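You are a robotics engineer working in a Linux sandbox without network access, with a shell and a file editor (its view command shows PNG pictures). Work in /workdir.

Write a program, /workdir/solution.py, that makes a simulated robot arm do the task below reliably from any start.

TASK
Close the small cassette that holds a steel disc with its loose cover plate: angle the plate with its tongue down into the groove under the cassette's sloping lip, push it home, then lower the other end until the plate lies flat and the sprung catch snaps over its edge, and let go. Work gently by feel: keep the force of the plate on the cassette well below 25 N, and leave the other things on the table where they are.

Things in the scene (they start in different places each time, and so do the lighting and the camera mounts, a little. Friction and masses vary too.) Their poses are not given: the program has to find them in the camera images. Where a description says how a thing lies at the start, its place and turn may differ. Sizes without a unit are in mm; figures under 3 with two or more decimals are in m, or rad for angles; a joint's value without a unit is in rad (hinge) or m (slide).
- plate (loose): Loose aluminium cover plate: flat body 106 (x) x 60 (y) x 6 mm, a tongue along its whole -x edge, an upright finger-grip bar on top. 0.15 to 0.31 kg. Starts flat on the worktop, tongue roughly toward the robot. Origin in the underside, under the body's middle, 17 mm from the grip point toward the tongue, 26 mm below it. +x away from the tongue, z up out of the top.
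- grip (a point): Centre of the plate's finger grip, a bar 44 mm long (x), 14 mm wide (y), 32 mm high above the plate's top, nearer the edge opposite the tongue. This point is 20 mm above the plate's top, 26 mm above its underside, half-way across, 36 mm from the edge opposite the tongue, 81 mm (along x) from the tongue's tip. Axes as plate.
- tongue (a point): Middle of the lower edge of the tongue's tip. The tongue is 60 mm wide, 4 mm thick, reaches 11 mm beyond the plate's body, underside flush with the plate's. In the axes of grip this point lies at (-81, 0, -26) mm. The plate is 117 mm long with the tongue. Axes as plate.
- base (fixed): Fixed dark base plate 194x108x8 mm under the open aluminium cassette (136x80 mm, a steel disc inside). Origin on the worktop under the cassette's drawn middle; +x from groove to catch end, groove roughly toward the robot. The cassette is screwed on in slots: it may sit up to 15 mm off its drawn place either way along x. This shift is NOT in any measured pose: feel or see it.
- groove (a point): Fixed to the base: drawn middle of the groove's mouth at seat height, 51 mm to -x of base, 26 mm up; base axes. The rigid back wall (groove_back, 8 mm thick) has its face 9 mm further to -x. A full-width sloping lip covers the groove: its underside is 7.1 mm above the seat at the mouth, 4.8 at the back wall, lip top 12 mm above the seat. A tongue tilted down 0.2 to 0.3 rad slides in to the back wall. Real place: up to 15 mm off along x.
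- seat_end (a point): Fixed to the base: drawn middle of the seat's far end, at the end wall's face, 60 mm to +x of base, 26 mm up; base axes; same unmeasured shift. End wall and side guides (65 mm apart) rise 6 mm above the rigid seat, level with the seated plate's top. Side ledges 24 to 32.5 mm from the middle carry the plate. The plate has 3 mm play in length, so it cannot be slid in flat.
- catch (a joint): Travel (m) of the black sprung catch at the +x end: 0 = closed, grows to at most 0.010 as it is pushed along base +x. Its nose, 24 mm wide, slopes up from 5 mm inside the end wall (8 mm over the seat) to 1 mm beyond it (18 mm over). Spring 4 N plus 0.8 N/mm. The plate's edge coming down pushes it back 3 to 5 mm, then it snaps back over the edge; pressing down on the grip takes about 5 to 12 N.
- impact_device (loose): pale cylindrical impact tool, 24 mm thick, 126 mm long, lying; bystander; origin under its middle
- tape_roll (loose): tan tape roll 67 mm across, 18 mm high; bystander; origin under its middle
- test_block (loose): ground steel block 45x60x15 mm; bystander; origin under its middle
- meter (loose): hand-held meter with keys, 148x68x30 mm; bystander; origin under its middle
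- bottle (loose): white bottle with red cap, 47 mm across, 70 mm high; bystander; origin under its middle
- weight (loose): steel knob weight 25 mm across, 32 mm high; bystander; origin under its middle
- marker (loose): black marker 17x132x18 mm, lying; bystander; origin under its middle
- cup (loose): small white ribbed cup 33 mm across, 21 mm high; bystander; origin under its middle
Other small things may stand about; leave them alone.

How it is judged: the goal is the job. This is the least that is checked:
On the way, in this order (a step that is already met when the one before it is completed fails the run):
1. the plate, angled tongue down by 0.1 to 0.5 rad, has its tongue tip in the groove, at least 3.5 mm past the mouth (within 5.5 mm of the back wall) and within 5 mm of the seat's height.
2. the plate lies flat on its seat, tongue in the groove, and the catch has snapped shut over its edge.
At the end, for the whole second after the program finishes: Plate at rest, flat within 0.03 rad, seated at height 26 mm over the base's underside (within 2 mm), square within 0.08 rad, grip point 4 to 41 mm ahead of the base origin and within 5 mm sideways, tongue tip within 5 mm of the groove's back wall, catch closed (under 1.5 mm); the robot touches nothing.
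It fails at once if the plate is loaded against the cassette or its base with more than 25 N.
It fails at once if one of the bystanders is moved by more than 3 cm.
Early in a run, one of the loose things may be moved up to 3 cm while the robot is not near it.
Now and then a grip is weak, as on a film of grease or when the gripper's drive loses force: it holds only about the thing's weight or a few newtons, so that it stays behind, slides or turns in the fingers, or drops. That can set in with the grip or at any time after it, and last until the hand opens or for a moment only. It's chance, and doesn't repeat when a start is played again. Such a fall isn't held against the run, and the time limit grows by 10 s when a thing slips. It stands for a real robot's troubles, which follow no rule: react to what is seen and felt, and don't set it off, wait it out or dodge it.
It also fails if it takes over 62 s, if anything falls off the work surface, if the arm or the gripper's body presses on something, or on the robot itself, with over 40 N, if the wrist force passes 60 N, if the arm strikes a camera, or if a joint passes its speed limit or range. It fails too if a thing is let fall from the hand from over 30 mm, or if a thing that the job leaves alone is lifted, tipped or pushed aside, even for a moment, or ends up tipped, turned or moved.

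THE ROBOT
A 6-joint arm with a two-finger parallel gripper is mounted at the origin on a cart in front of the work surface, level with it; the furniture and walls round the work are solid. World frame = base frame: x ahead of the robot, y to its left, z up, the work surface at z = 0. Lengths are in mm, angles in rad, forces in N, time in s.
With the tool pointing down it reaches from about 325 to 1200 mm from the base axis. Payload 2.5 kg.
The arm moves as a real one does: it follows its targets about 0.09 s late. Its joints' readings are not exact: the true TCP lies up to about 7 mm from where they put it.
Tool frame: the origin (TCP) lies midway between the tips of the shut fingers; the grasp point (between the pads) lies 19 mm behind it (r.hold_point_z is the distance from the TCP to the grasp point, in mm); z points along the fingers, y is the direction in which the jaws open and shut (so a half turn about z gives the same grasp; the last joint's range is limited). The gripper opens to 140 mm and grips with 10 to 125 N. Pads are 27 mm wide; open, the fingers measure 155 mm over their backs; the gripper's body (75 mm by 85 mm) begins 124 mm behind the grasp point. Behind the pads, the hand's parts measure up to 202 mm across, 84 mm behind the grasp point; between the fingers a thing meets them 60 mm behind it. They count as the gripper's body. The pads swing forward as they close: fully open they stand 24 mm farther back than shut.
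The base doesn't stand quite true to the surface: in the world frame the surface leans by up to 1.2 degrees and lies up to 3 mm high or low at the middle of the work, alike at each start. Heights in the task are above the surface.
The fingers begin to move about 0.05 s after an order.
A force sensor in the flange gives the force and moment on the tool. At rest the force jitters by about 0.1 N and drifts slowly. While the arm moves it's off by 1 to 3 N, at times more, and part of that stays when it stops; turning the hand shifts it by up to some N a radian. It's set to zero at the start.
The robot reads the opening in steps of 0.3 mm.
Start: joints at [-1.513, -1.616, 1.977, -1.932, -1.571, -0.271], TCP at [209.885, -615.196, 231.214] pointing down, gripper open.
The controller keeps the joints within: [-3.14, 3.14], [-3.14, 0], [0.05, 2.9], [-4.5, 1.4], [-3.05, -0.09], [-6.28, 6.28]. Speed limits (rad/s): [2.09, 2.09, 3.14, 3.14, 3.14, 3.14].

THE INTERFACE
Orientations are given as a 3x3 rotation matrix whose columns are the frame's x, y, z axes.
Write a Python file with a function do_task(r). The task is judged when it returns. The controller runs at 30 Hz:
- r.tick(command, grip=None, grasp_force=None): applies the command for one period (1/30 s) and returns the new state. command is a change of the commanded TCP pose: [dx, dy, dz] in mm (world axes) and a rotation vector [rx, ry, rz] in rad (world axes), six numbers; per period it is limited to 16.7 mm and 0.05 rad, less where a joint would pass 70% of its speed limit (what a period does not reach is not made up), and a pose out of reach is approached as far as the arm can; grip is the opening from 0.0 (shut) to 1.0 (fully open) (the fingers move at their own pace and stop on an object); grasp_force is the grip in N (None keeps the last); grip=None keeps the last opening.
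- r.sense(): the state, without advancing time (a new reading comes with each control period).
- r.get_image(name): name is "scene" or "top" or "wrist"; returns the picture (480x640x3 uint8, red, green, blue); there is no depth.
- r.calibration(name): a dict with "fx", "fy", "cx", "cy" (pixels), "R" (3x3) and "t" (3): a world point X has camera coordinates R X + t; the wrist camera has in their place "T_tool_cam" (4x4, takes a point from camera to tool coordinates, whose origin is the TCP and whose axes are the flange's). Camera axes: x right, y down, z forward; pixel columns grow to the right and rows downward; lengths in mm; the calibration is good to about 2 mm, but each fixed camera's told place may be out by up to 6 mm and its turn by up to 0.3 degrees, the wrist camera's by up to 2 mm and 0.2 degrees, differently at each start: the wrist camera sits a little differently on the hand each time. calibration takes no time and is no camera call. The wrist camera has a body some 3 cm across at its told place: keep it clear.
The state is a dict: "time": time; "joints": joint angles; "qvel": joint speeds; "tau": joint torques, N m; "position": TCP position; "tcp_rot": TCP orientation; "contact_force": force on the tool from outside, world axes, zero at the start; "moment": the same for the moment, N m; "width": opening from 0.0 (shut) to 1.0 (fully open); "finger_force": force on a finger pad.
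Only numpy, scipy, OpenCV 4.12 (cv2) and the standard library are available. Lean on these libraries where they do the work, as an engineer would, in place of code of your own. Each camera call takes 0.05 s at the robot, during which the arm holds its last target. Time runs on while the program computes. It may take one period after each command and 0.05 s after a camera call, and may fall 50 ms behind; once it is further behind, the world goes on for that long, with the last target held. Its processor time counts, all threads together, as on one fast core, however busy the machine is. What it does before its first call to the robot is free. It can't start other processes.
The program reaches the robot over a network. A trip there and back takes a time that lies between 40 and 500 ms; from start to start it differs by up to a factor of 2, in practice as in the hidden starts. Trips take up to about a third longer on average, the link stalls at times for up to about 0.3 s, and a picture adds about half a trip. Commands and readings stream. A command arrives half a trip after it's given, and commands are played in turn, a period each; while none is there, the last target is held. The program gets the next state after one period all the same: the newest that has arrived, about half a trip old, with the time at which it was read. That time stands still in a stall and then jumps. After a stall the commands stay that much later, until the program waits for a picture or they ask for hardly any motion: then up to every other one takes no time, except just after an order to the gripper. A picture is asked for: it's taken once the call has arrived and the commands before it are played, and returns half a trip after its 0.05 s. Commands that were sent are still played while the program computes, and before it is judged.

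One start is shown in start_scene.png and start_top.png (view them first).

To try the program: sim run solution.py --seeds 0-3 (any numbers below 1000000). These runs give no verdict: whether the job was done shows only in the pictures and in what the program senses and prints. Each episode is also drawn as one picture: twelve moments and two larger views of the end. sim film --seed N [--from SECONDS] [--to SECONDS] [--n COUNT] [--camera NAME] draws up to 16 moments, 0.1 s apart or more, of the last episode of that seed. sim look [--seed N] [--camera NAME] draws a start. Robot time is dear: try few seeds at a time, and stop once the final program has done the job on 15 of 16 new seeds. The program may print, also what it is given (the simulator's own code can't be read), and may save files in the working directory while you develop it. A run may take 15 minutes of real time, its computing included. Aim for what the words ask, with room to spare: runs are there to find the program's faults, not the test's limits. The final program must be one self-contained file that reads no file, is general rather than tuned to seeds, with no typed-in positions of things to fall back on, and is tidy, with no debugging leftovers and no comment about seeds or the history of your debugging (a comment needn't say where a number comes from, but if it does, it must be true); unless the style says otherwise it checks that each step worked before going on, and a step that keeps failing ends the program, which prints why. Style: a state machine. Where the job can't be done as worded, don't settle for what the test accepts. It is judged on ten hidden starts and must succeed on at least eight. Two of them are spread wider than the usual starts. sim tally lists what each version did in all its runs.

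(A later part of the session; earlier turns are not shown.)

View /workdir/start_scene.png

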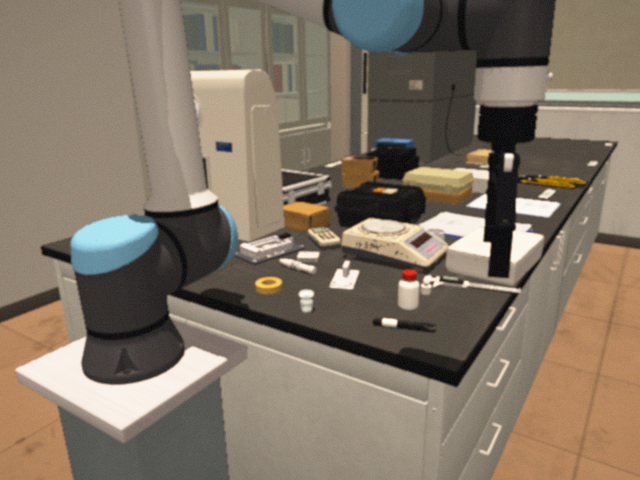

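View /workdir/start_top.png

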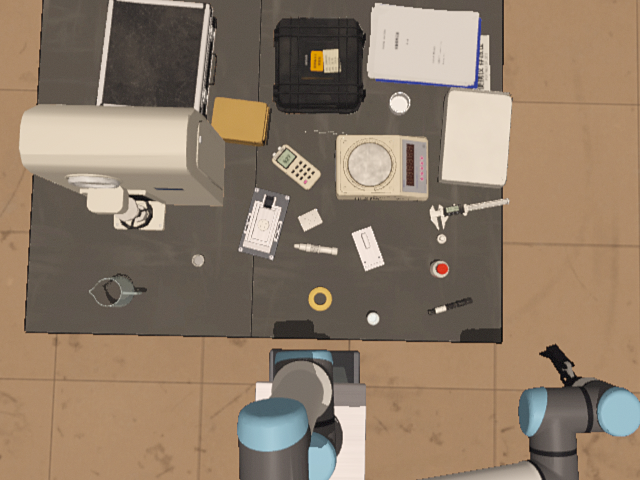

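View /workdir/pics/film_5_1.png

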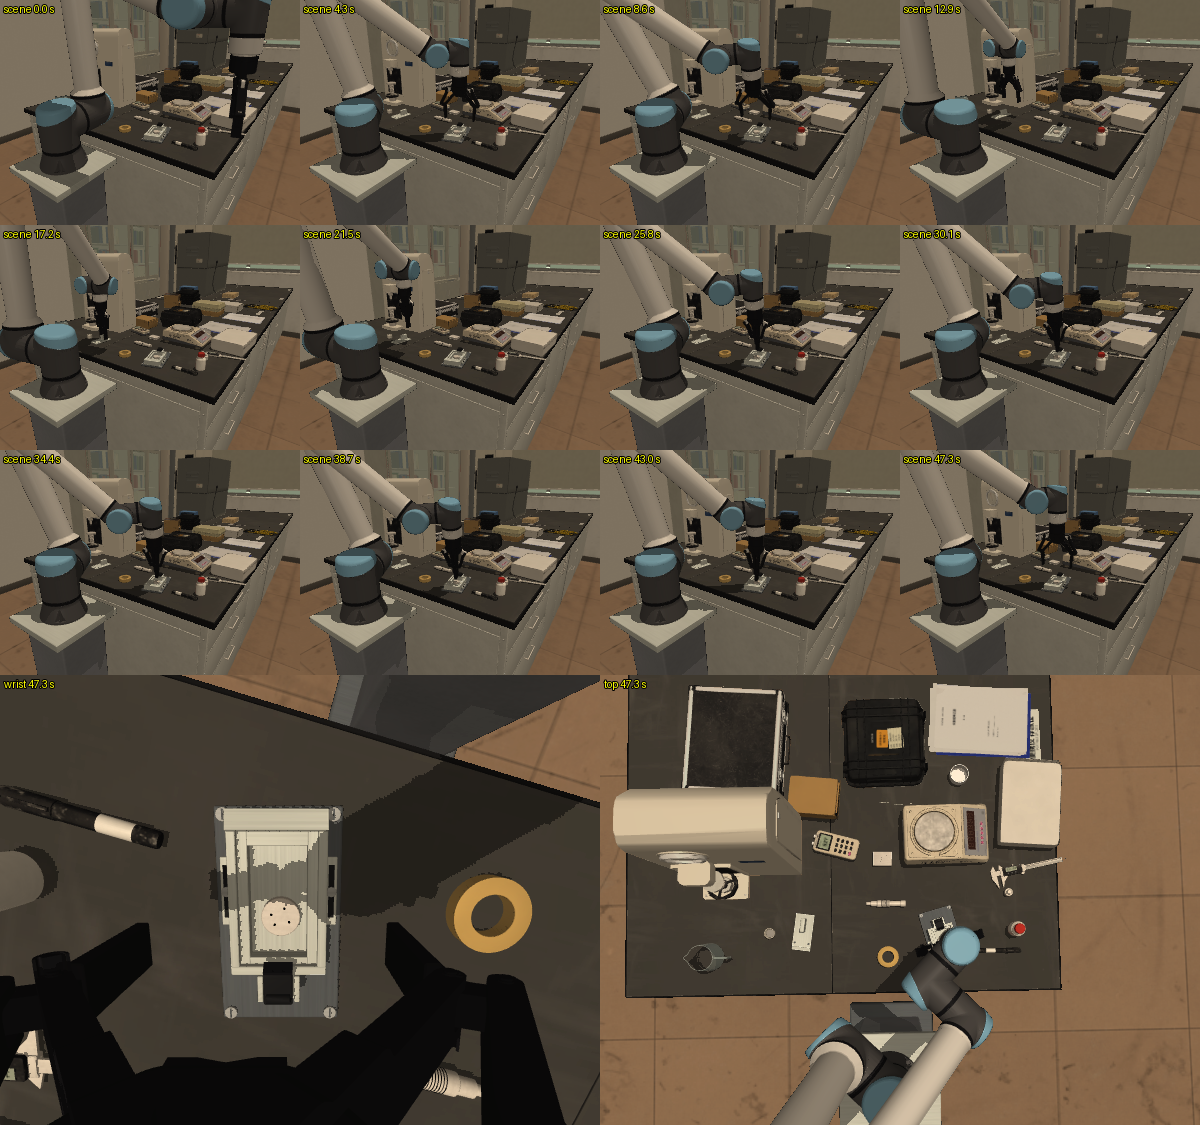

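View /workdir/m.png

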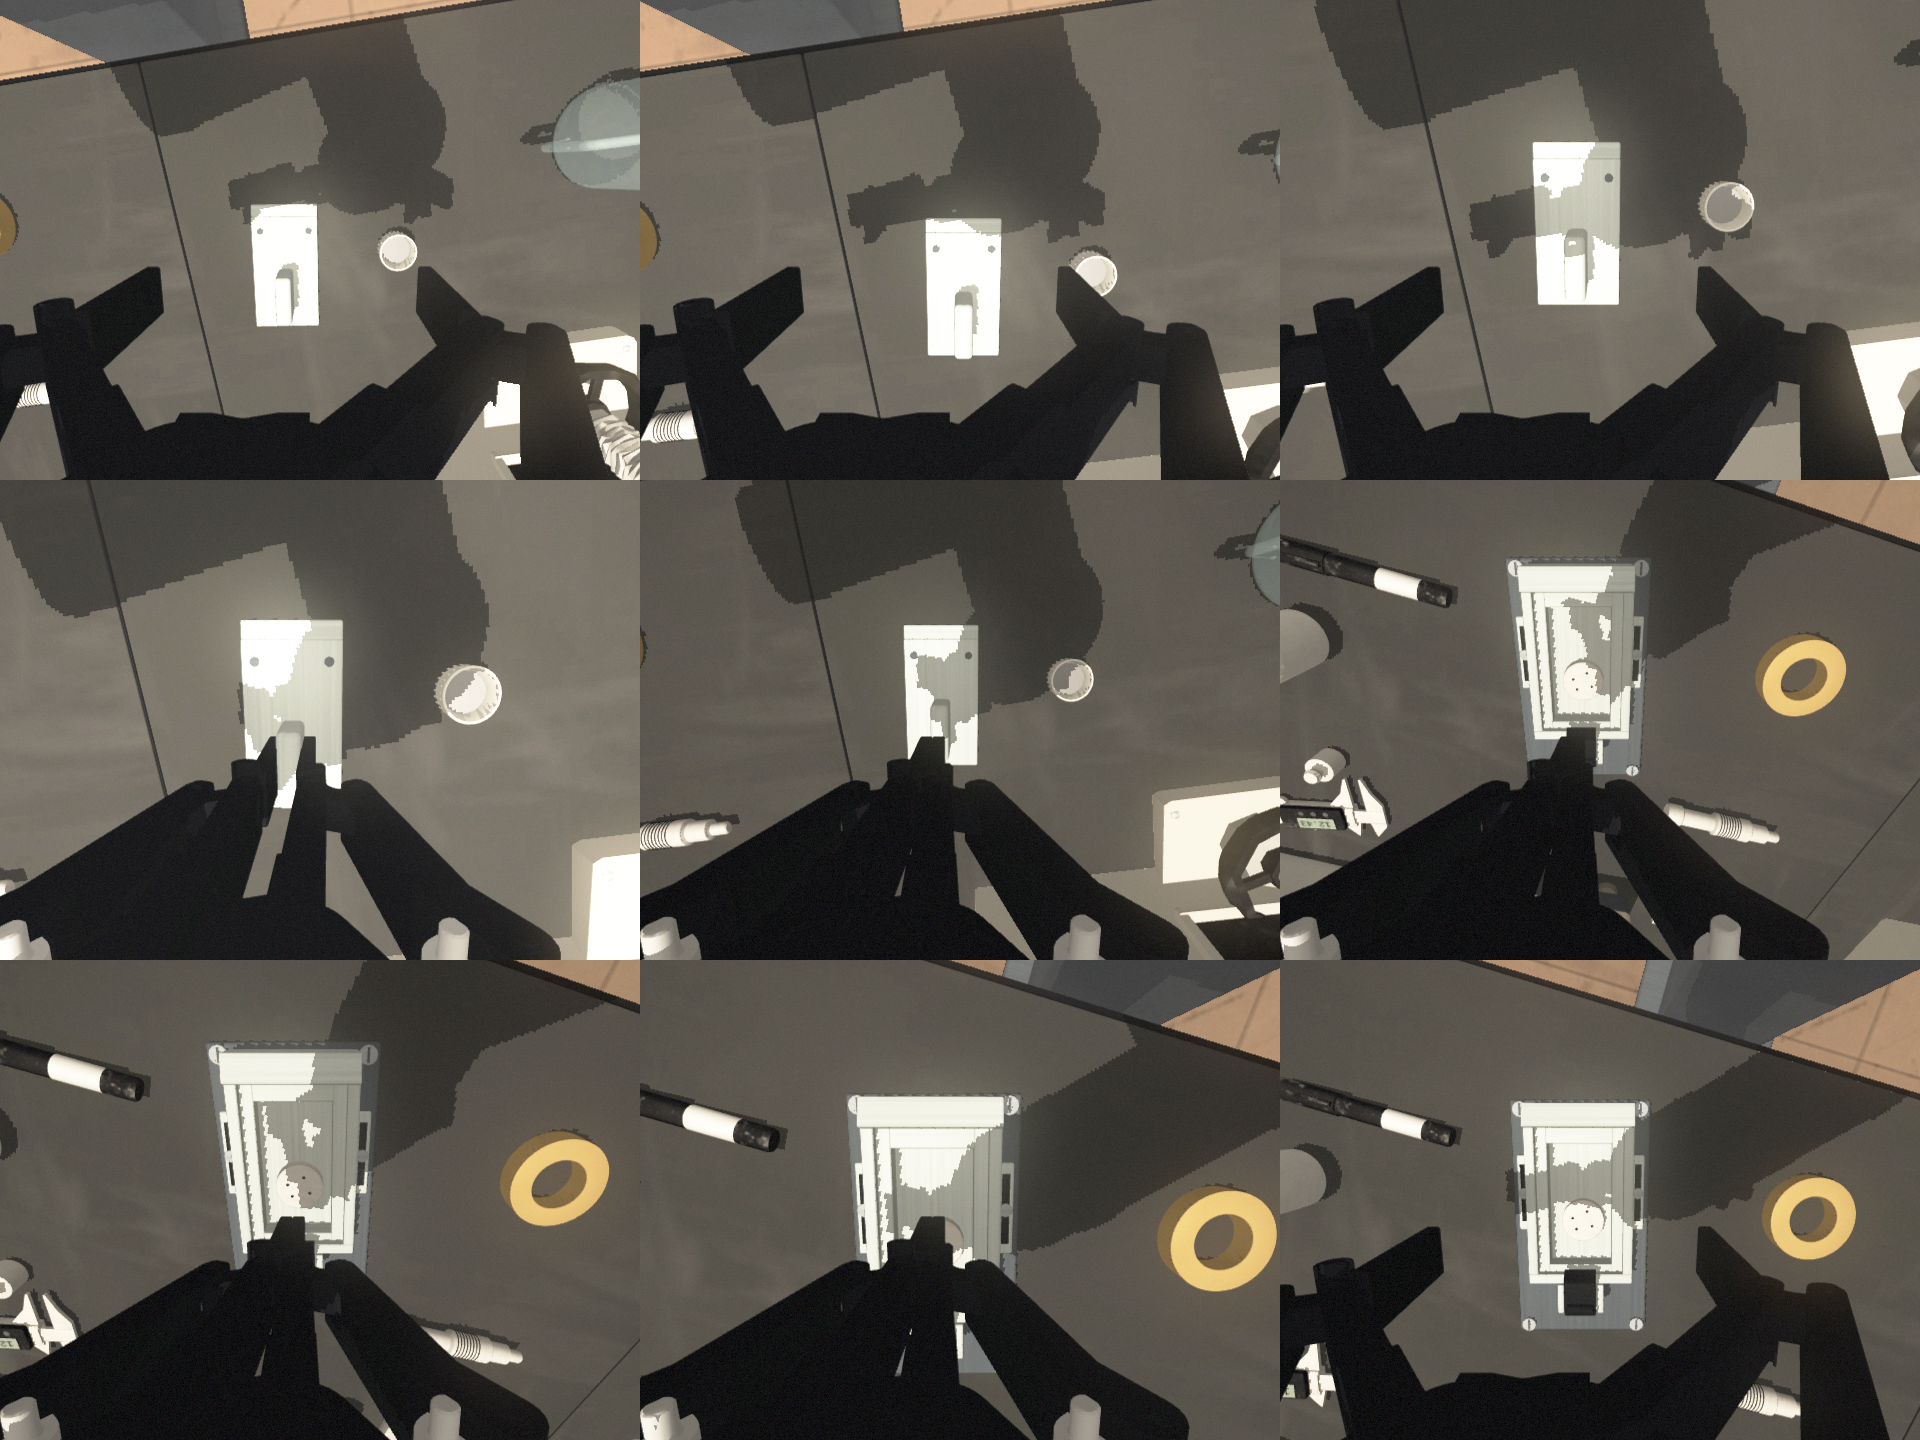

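```bash
cd /workdir; cat > t2.py <<'E'
exec(open('vis.py').read()+open('lib2.py').read())
import pickle
np.set_printoptions(precision=3,suppress=True,linewidth=200)
data,cal,Tp,Tc,log=pickle.load(open('d/454_288.pkl','rb'))
def tcp(s):
    T=np.eye(4);T[:3,:3]=s['tcp_rot'];T[:3,3]=s['position'];return T
for T,s in log:
    if 19.9<s['time']<21.2 or np.linalg.norm(s['contact_force'])>20: print(round(s['time'],2),s['position'],s['contact_force'],round(s['width']*140,1),round(s['finger_force'],1))
V={n:View(im,cal,tcp(s)@cal['T_tool_cam']) for n,im,s in data}
for n,m,T in [(f'c{i}',CASS,Tc) for i in range(7)]+[(f'p{i}',PLATE,Tp) for i in range(4)]:
  for b in (.3,.001):
    X,*q=fit([V[n]],T,m,reaches=(5,3,2),bias=b); print(n,X[:3,3],X[:3,2],round(yaw_of(X),4),np.array(q))
# per-segment residuals in mm
for pre,m,T,k in (('c',CASS,Tc,7),('p',PLATE,Tp,4)):
  X,*q=fit([V[f'{pre}{i}'] for i in range(k)],T,m,reaches=(5,3,2),bias=.001); print(X[:3,3],X[:3,2],q)
  for i in range(k):
    v=V[f'{pre}{i}']; p,q,n=edges(v,X,m,2.5); e=np.sum((q-v.project(apply(X,p)))*n,1)
    if pre=='c': G=[p[:,0]==-68,p[:,0]==68]+[(p[:,1]==40*s)&(p[:,0]>a)&(p[:,0]<b) for s in(-1,1) for a,b in((-67,-50),(-50,0),(0,67))]
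    else: G=[p[:,0]==-64,p[:,0]==53]+[(p[:,1]==30*s)&(p[:,0]>a)&(p[:,0]<b) for s in(-1,1) for a,b in((-67,0),(0,52))]
    print(i,apply(inv(X),v.pose[:3,3]).round(),np.array([np.median(e[g]) if g.any() else np.nan for g in G]))
E
python3 t2.py
```

```text
19.93 [501.311 263.549  15.906] [-5.176  2.668  0.958] 13.0 24.6
19.96 [501.311 263.55   15.906] [-5.466  2.741  1.673] 13.0 24.6
20.13 [501.313 263.546  15.904] [-5.313  2.321  1.704] 13.0 24.6
20.17 [501.313 263.545  15.903] [-5.391  2.701  1.182] 13.0 24.6
20.2 [501.221 263.527  16.031] [-5.164  3.093 -1.36 ] 13.0 24.4
20.24 [500.778 263.402  17.228] [-6.379  2.187 -4.639] 13.0 24.3
20.27 [500.567 263.358  18.979] [-5.027  3.397 -5.169] 13.0 24.3
20.3 [500.297 263.291  22.868] [-6.215  2.621 -6.289] 13.0 24.2
20.33 [500.13  263.249  28.866] [-6.095  2.502 -5.38 ] 12.7 24.3
20.37 [500.147 263.254  36.754] [-5.752  1.878 -3.9  ] 12.4 24.3
20.4 [500.313 263.282  46.029] [-6.939  2.565 -1.917] 10.0 1.2
20.43 [500.627 263.365  56.147] [-5.228  3.322 -1.555] 1.1 0.0
20.47 [500.956 263.442  66.429] [-5.368  2.272 -0.441] 0.0 0.0
20.5 [501.248 263.51   76.242] [-5.514  2.98   1.018] 0.0 0.0
20.53 [501.51  263.577  84.99 ] [-5.625  2.88   2.597] 0.0 0.0
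20.56 [501.696 263.627  90.498] [-6.32  1.98  2.39] 0.0 0.0
20.61 [502.027 263.708  97.85 ] [-6.185  1.925  2.688] 0.0 0.0
20.63 [502.066 263.718  99.674] [-5.803  2.171  2.096] 0.0 0.0
20.67 [501.925 263.684 100.786] [-5.8    2.485  0.631] 0.0 0.0
20.7 [501.68  263.627 101.095] [-5.799  2.554  0.549] 0.0 0.0
20.74 [501.408 263.561 101.069] [-6.041  2.48   0.064] 0.0 0.0
20.77 [501.308 263.536 101.004] [-5.858  2.253  0.16 ] 0.0 0.0
20.8 [501.23  263.515 100.925] [-5.871  2.167 -0.238] 0.0 0.0
20.83 [501.153 263.496 100.855] [-6.016  1.938 -0.071] 0.0 0.0
20.99 [501.085 263.479 100.748] [-5.701  2.356 -0.521] 0.0 0.0
21.02 [501.086 263.476 100.743] [-5.926  2.202 -0.224] 0.0 0.0
21.05 [501.083 263.468 100.742] [-5.838  2.537 -0.075] 0.0 0.0
21.1 [501.068 263.169 100.766] [-5.739  2.932 -0.208] 0.0 0.0
21.12 [501.045 262.879 100.783] [-5.691  3.363 -0.38 ] 0.0 0.0
21.16 [500.924 261.51  100.863] [-5.279  3.822 -0.402] 0.0 0.0
21.19 [500.744 259.66  100.962] [-5.546  4.204 -0.329] 0.0 0.0
44.67 [ 435.997 -183.428   34.856] [-10.701  16.315  20.511] 40.0 10.4
45.18 [ 435.705 -183.393   36.615] [ 13.314  -3.653 -48.114] 51.3 23.4
45.23 [ 435.193 -183.213   39.352] [  3.553 -13.772 -42.182] 51.6 20.1
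c0 [ 422.801 -187.362   12.35 ] [-0.003  0.015  1.   ] 0.2743 [ 0.967  0.091 -0.799]
c0 [ 423.982 -187.247    7.956] [-0.013  0.004  1.   ] 0.2749 [ 0.984  0.125 -0.   ]
c1 [ 422.89  -187.54    11.054] [ 0.011 -0.002  1.   ] 0.2734 [ 0.967  0.077 -0.84 ]
c1 [ 423.52  -187.391    7.837] [ 0.002 -0.005  1.   ] 0.2737 [ 0.967  0.112 -0.   ]
c2 [ 421.577 -187.961   11.545] [-0.003  0.017  1.   ] 0.2736 [ 0.795  0.064 -0.94 ]
c2 [ 423.579 -187.722    6.956] [-0.015  0.025  1.   ] 0.2736 [ 0.82   0.078 -0.   ]
c3 [ 423.858 -188.059    6.462] [0.004 0.008 1.   ] 0.2734 [0.959 0.131 0.088]
c3 [ 423.743 -187.765    6.746] [ 0.007 -0.002  1.   ] 0.2734 [0.959 0.068 0.   ]
c4 [ 423.269 -187.844    8.   ] [-0.004  0.014  1.   ] 0.2725 [0.779 0.032 0.063]
c4 [ 423.215 -187.794    8.212] [-0.003  0.011  1.   ] 0.2729 [0.77  0.061 0.   ]
c5 [ 423.19  -187.09    11.236] [0.01  0.007 1.   ] 0.2734 [ 0.959  0.097 -0.803]
c5 [ 423.965 -187.191    8.022] [-0.001 -0.009  1.   ] 0.2766 [ 0.959  0.124 -0.   ]
c6 [ 421.756 -187.828   12.38 ] [0.    0.001 1.   ] 0.2726 [ 0.869  0.118 -1.037]
c6 [ 423.65  -187.659    8.101] [-0.008 -0.003  1.   ] 0.2731 [ 0.861  0.133 -0.   ]
p0 [484.521 265.949   4.478] [0.002 0.006 1.   ] -0.1353 [ 0.994  0.125 -0.055]
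p0 [484.645 265.88    3.98 ] [-0.001  0.006  1.   ] -0.135 [ 0.994  0.093 -0.   ]
p1 [483.848 265.982   6.143] [0.005 0.007 1.   ] -0.136 [ 0.93   0.084 -0.262]
p1 [484.458 265.881   4.246] [-0.001  0.009  1.   ] -0.1358 [ 0.93   0.074 -0.   ]
p2 [484.162 264.885   4.622] [0.008 0.012 1.   ] -0.1355 [ 1.     0.08  -0.214]
p2 [484.14  264.87    3.401] [0.015 0.011 1.   ] -0.1355 [ 1.     0.076 -0.   ]
p3 [484.352 265.45    4.515] [0.009 0.01  1.   ] -0.1365 [ 1.     0.095 -0.204]
p3 [484.402 265.406   3.692] [0.    0.003 1.   ] -0.1365 [ 1.     0.066 -0.   ]
[ 424.146 -187.297    6.941] [-0.017 -0.006  1.   ] [np.float64(0.756440281030445), np.float64(0.28910233324983914), np.float64(-2.7727676983314877e-05)]
0 [-64.  29. 347.] [-0.06   0.347 -0.3    0.407 -0.493  0.576  0.446  0.353]
1 [-43.   5. 299.] [ 0.234 -0.063  1.572  0.476 -0.189  0.119  0.388 -0.364]
2 [-113.    5.  300.] [ 0.156 -0.113 -0.89  -0.156 -0.846  0.904  1.014  0.303]
3 [ 18.   5. 308.] [-0.121 -0.02   2.331  1.073  0.283 -0.618 -0.405 -0.76 ]
4 [-42. -37. 310.] [ 0.678 -0.211 -0.491 -0.208 -0.306  1.026  0.912    nan]
5 [-42.  53. 308.] [-0.366  0.539  1.16   0.999 -0.196 -0.058 -0.305 -0.003]
6 [-106.   23.  286.] [-0.16   0.147  0.908  1.211  0.16  -0.028 -0.003 -0.396]
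[484.364 265.67    4.401] [0.007 0.012 1.   ] [np.float64(0.8227848101265823), np.float64(0.30157260954502196), np.float64(-7.882027991953314e-05)]
0 [-102.   32.  348.] [-0.137  0.198 -0.398 -0.361  0.259  0.272]
1 [-108.   -2.  302.] [ 0.095  0.133 -0.249 -0.349  0.23   0.187]
2 [  2.  -2. 293.] [ 0.137 -0.376  0.958  0.87  -1.3   -1.184]
3 [-51.  16. 272.] [-0.305 -0.127  0.103  0.195 -0.456 -0.509]
```

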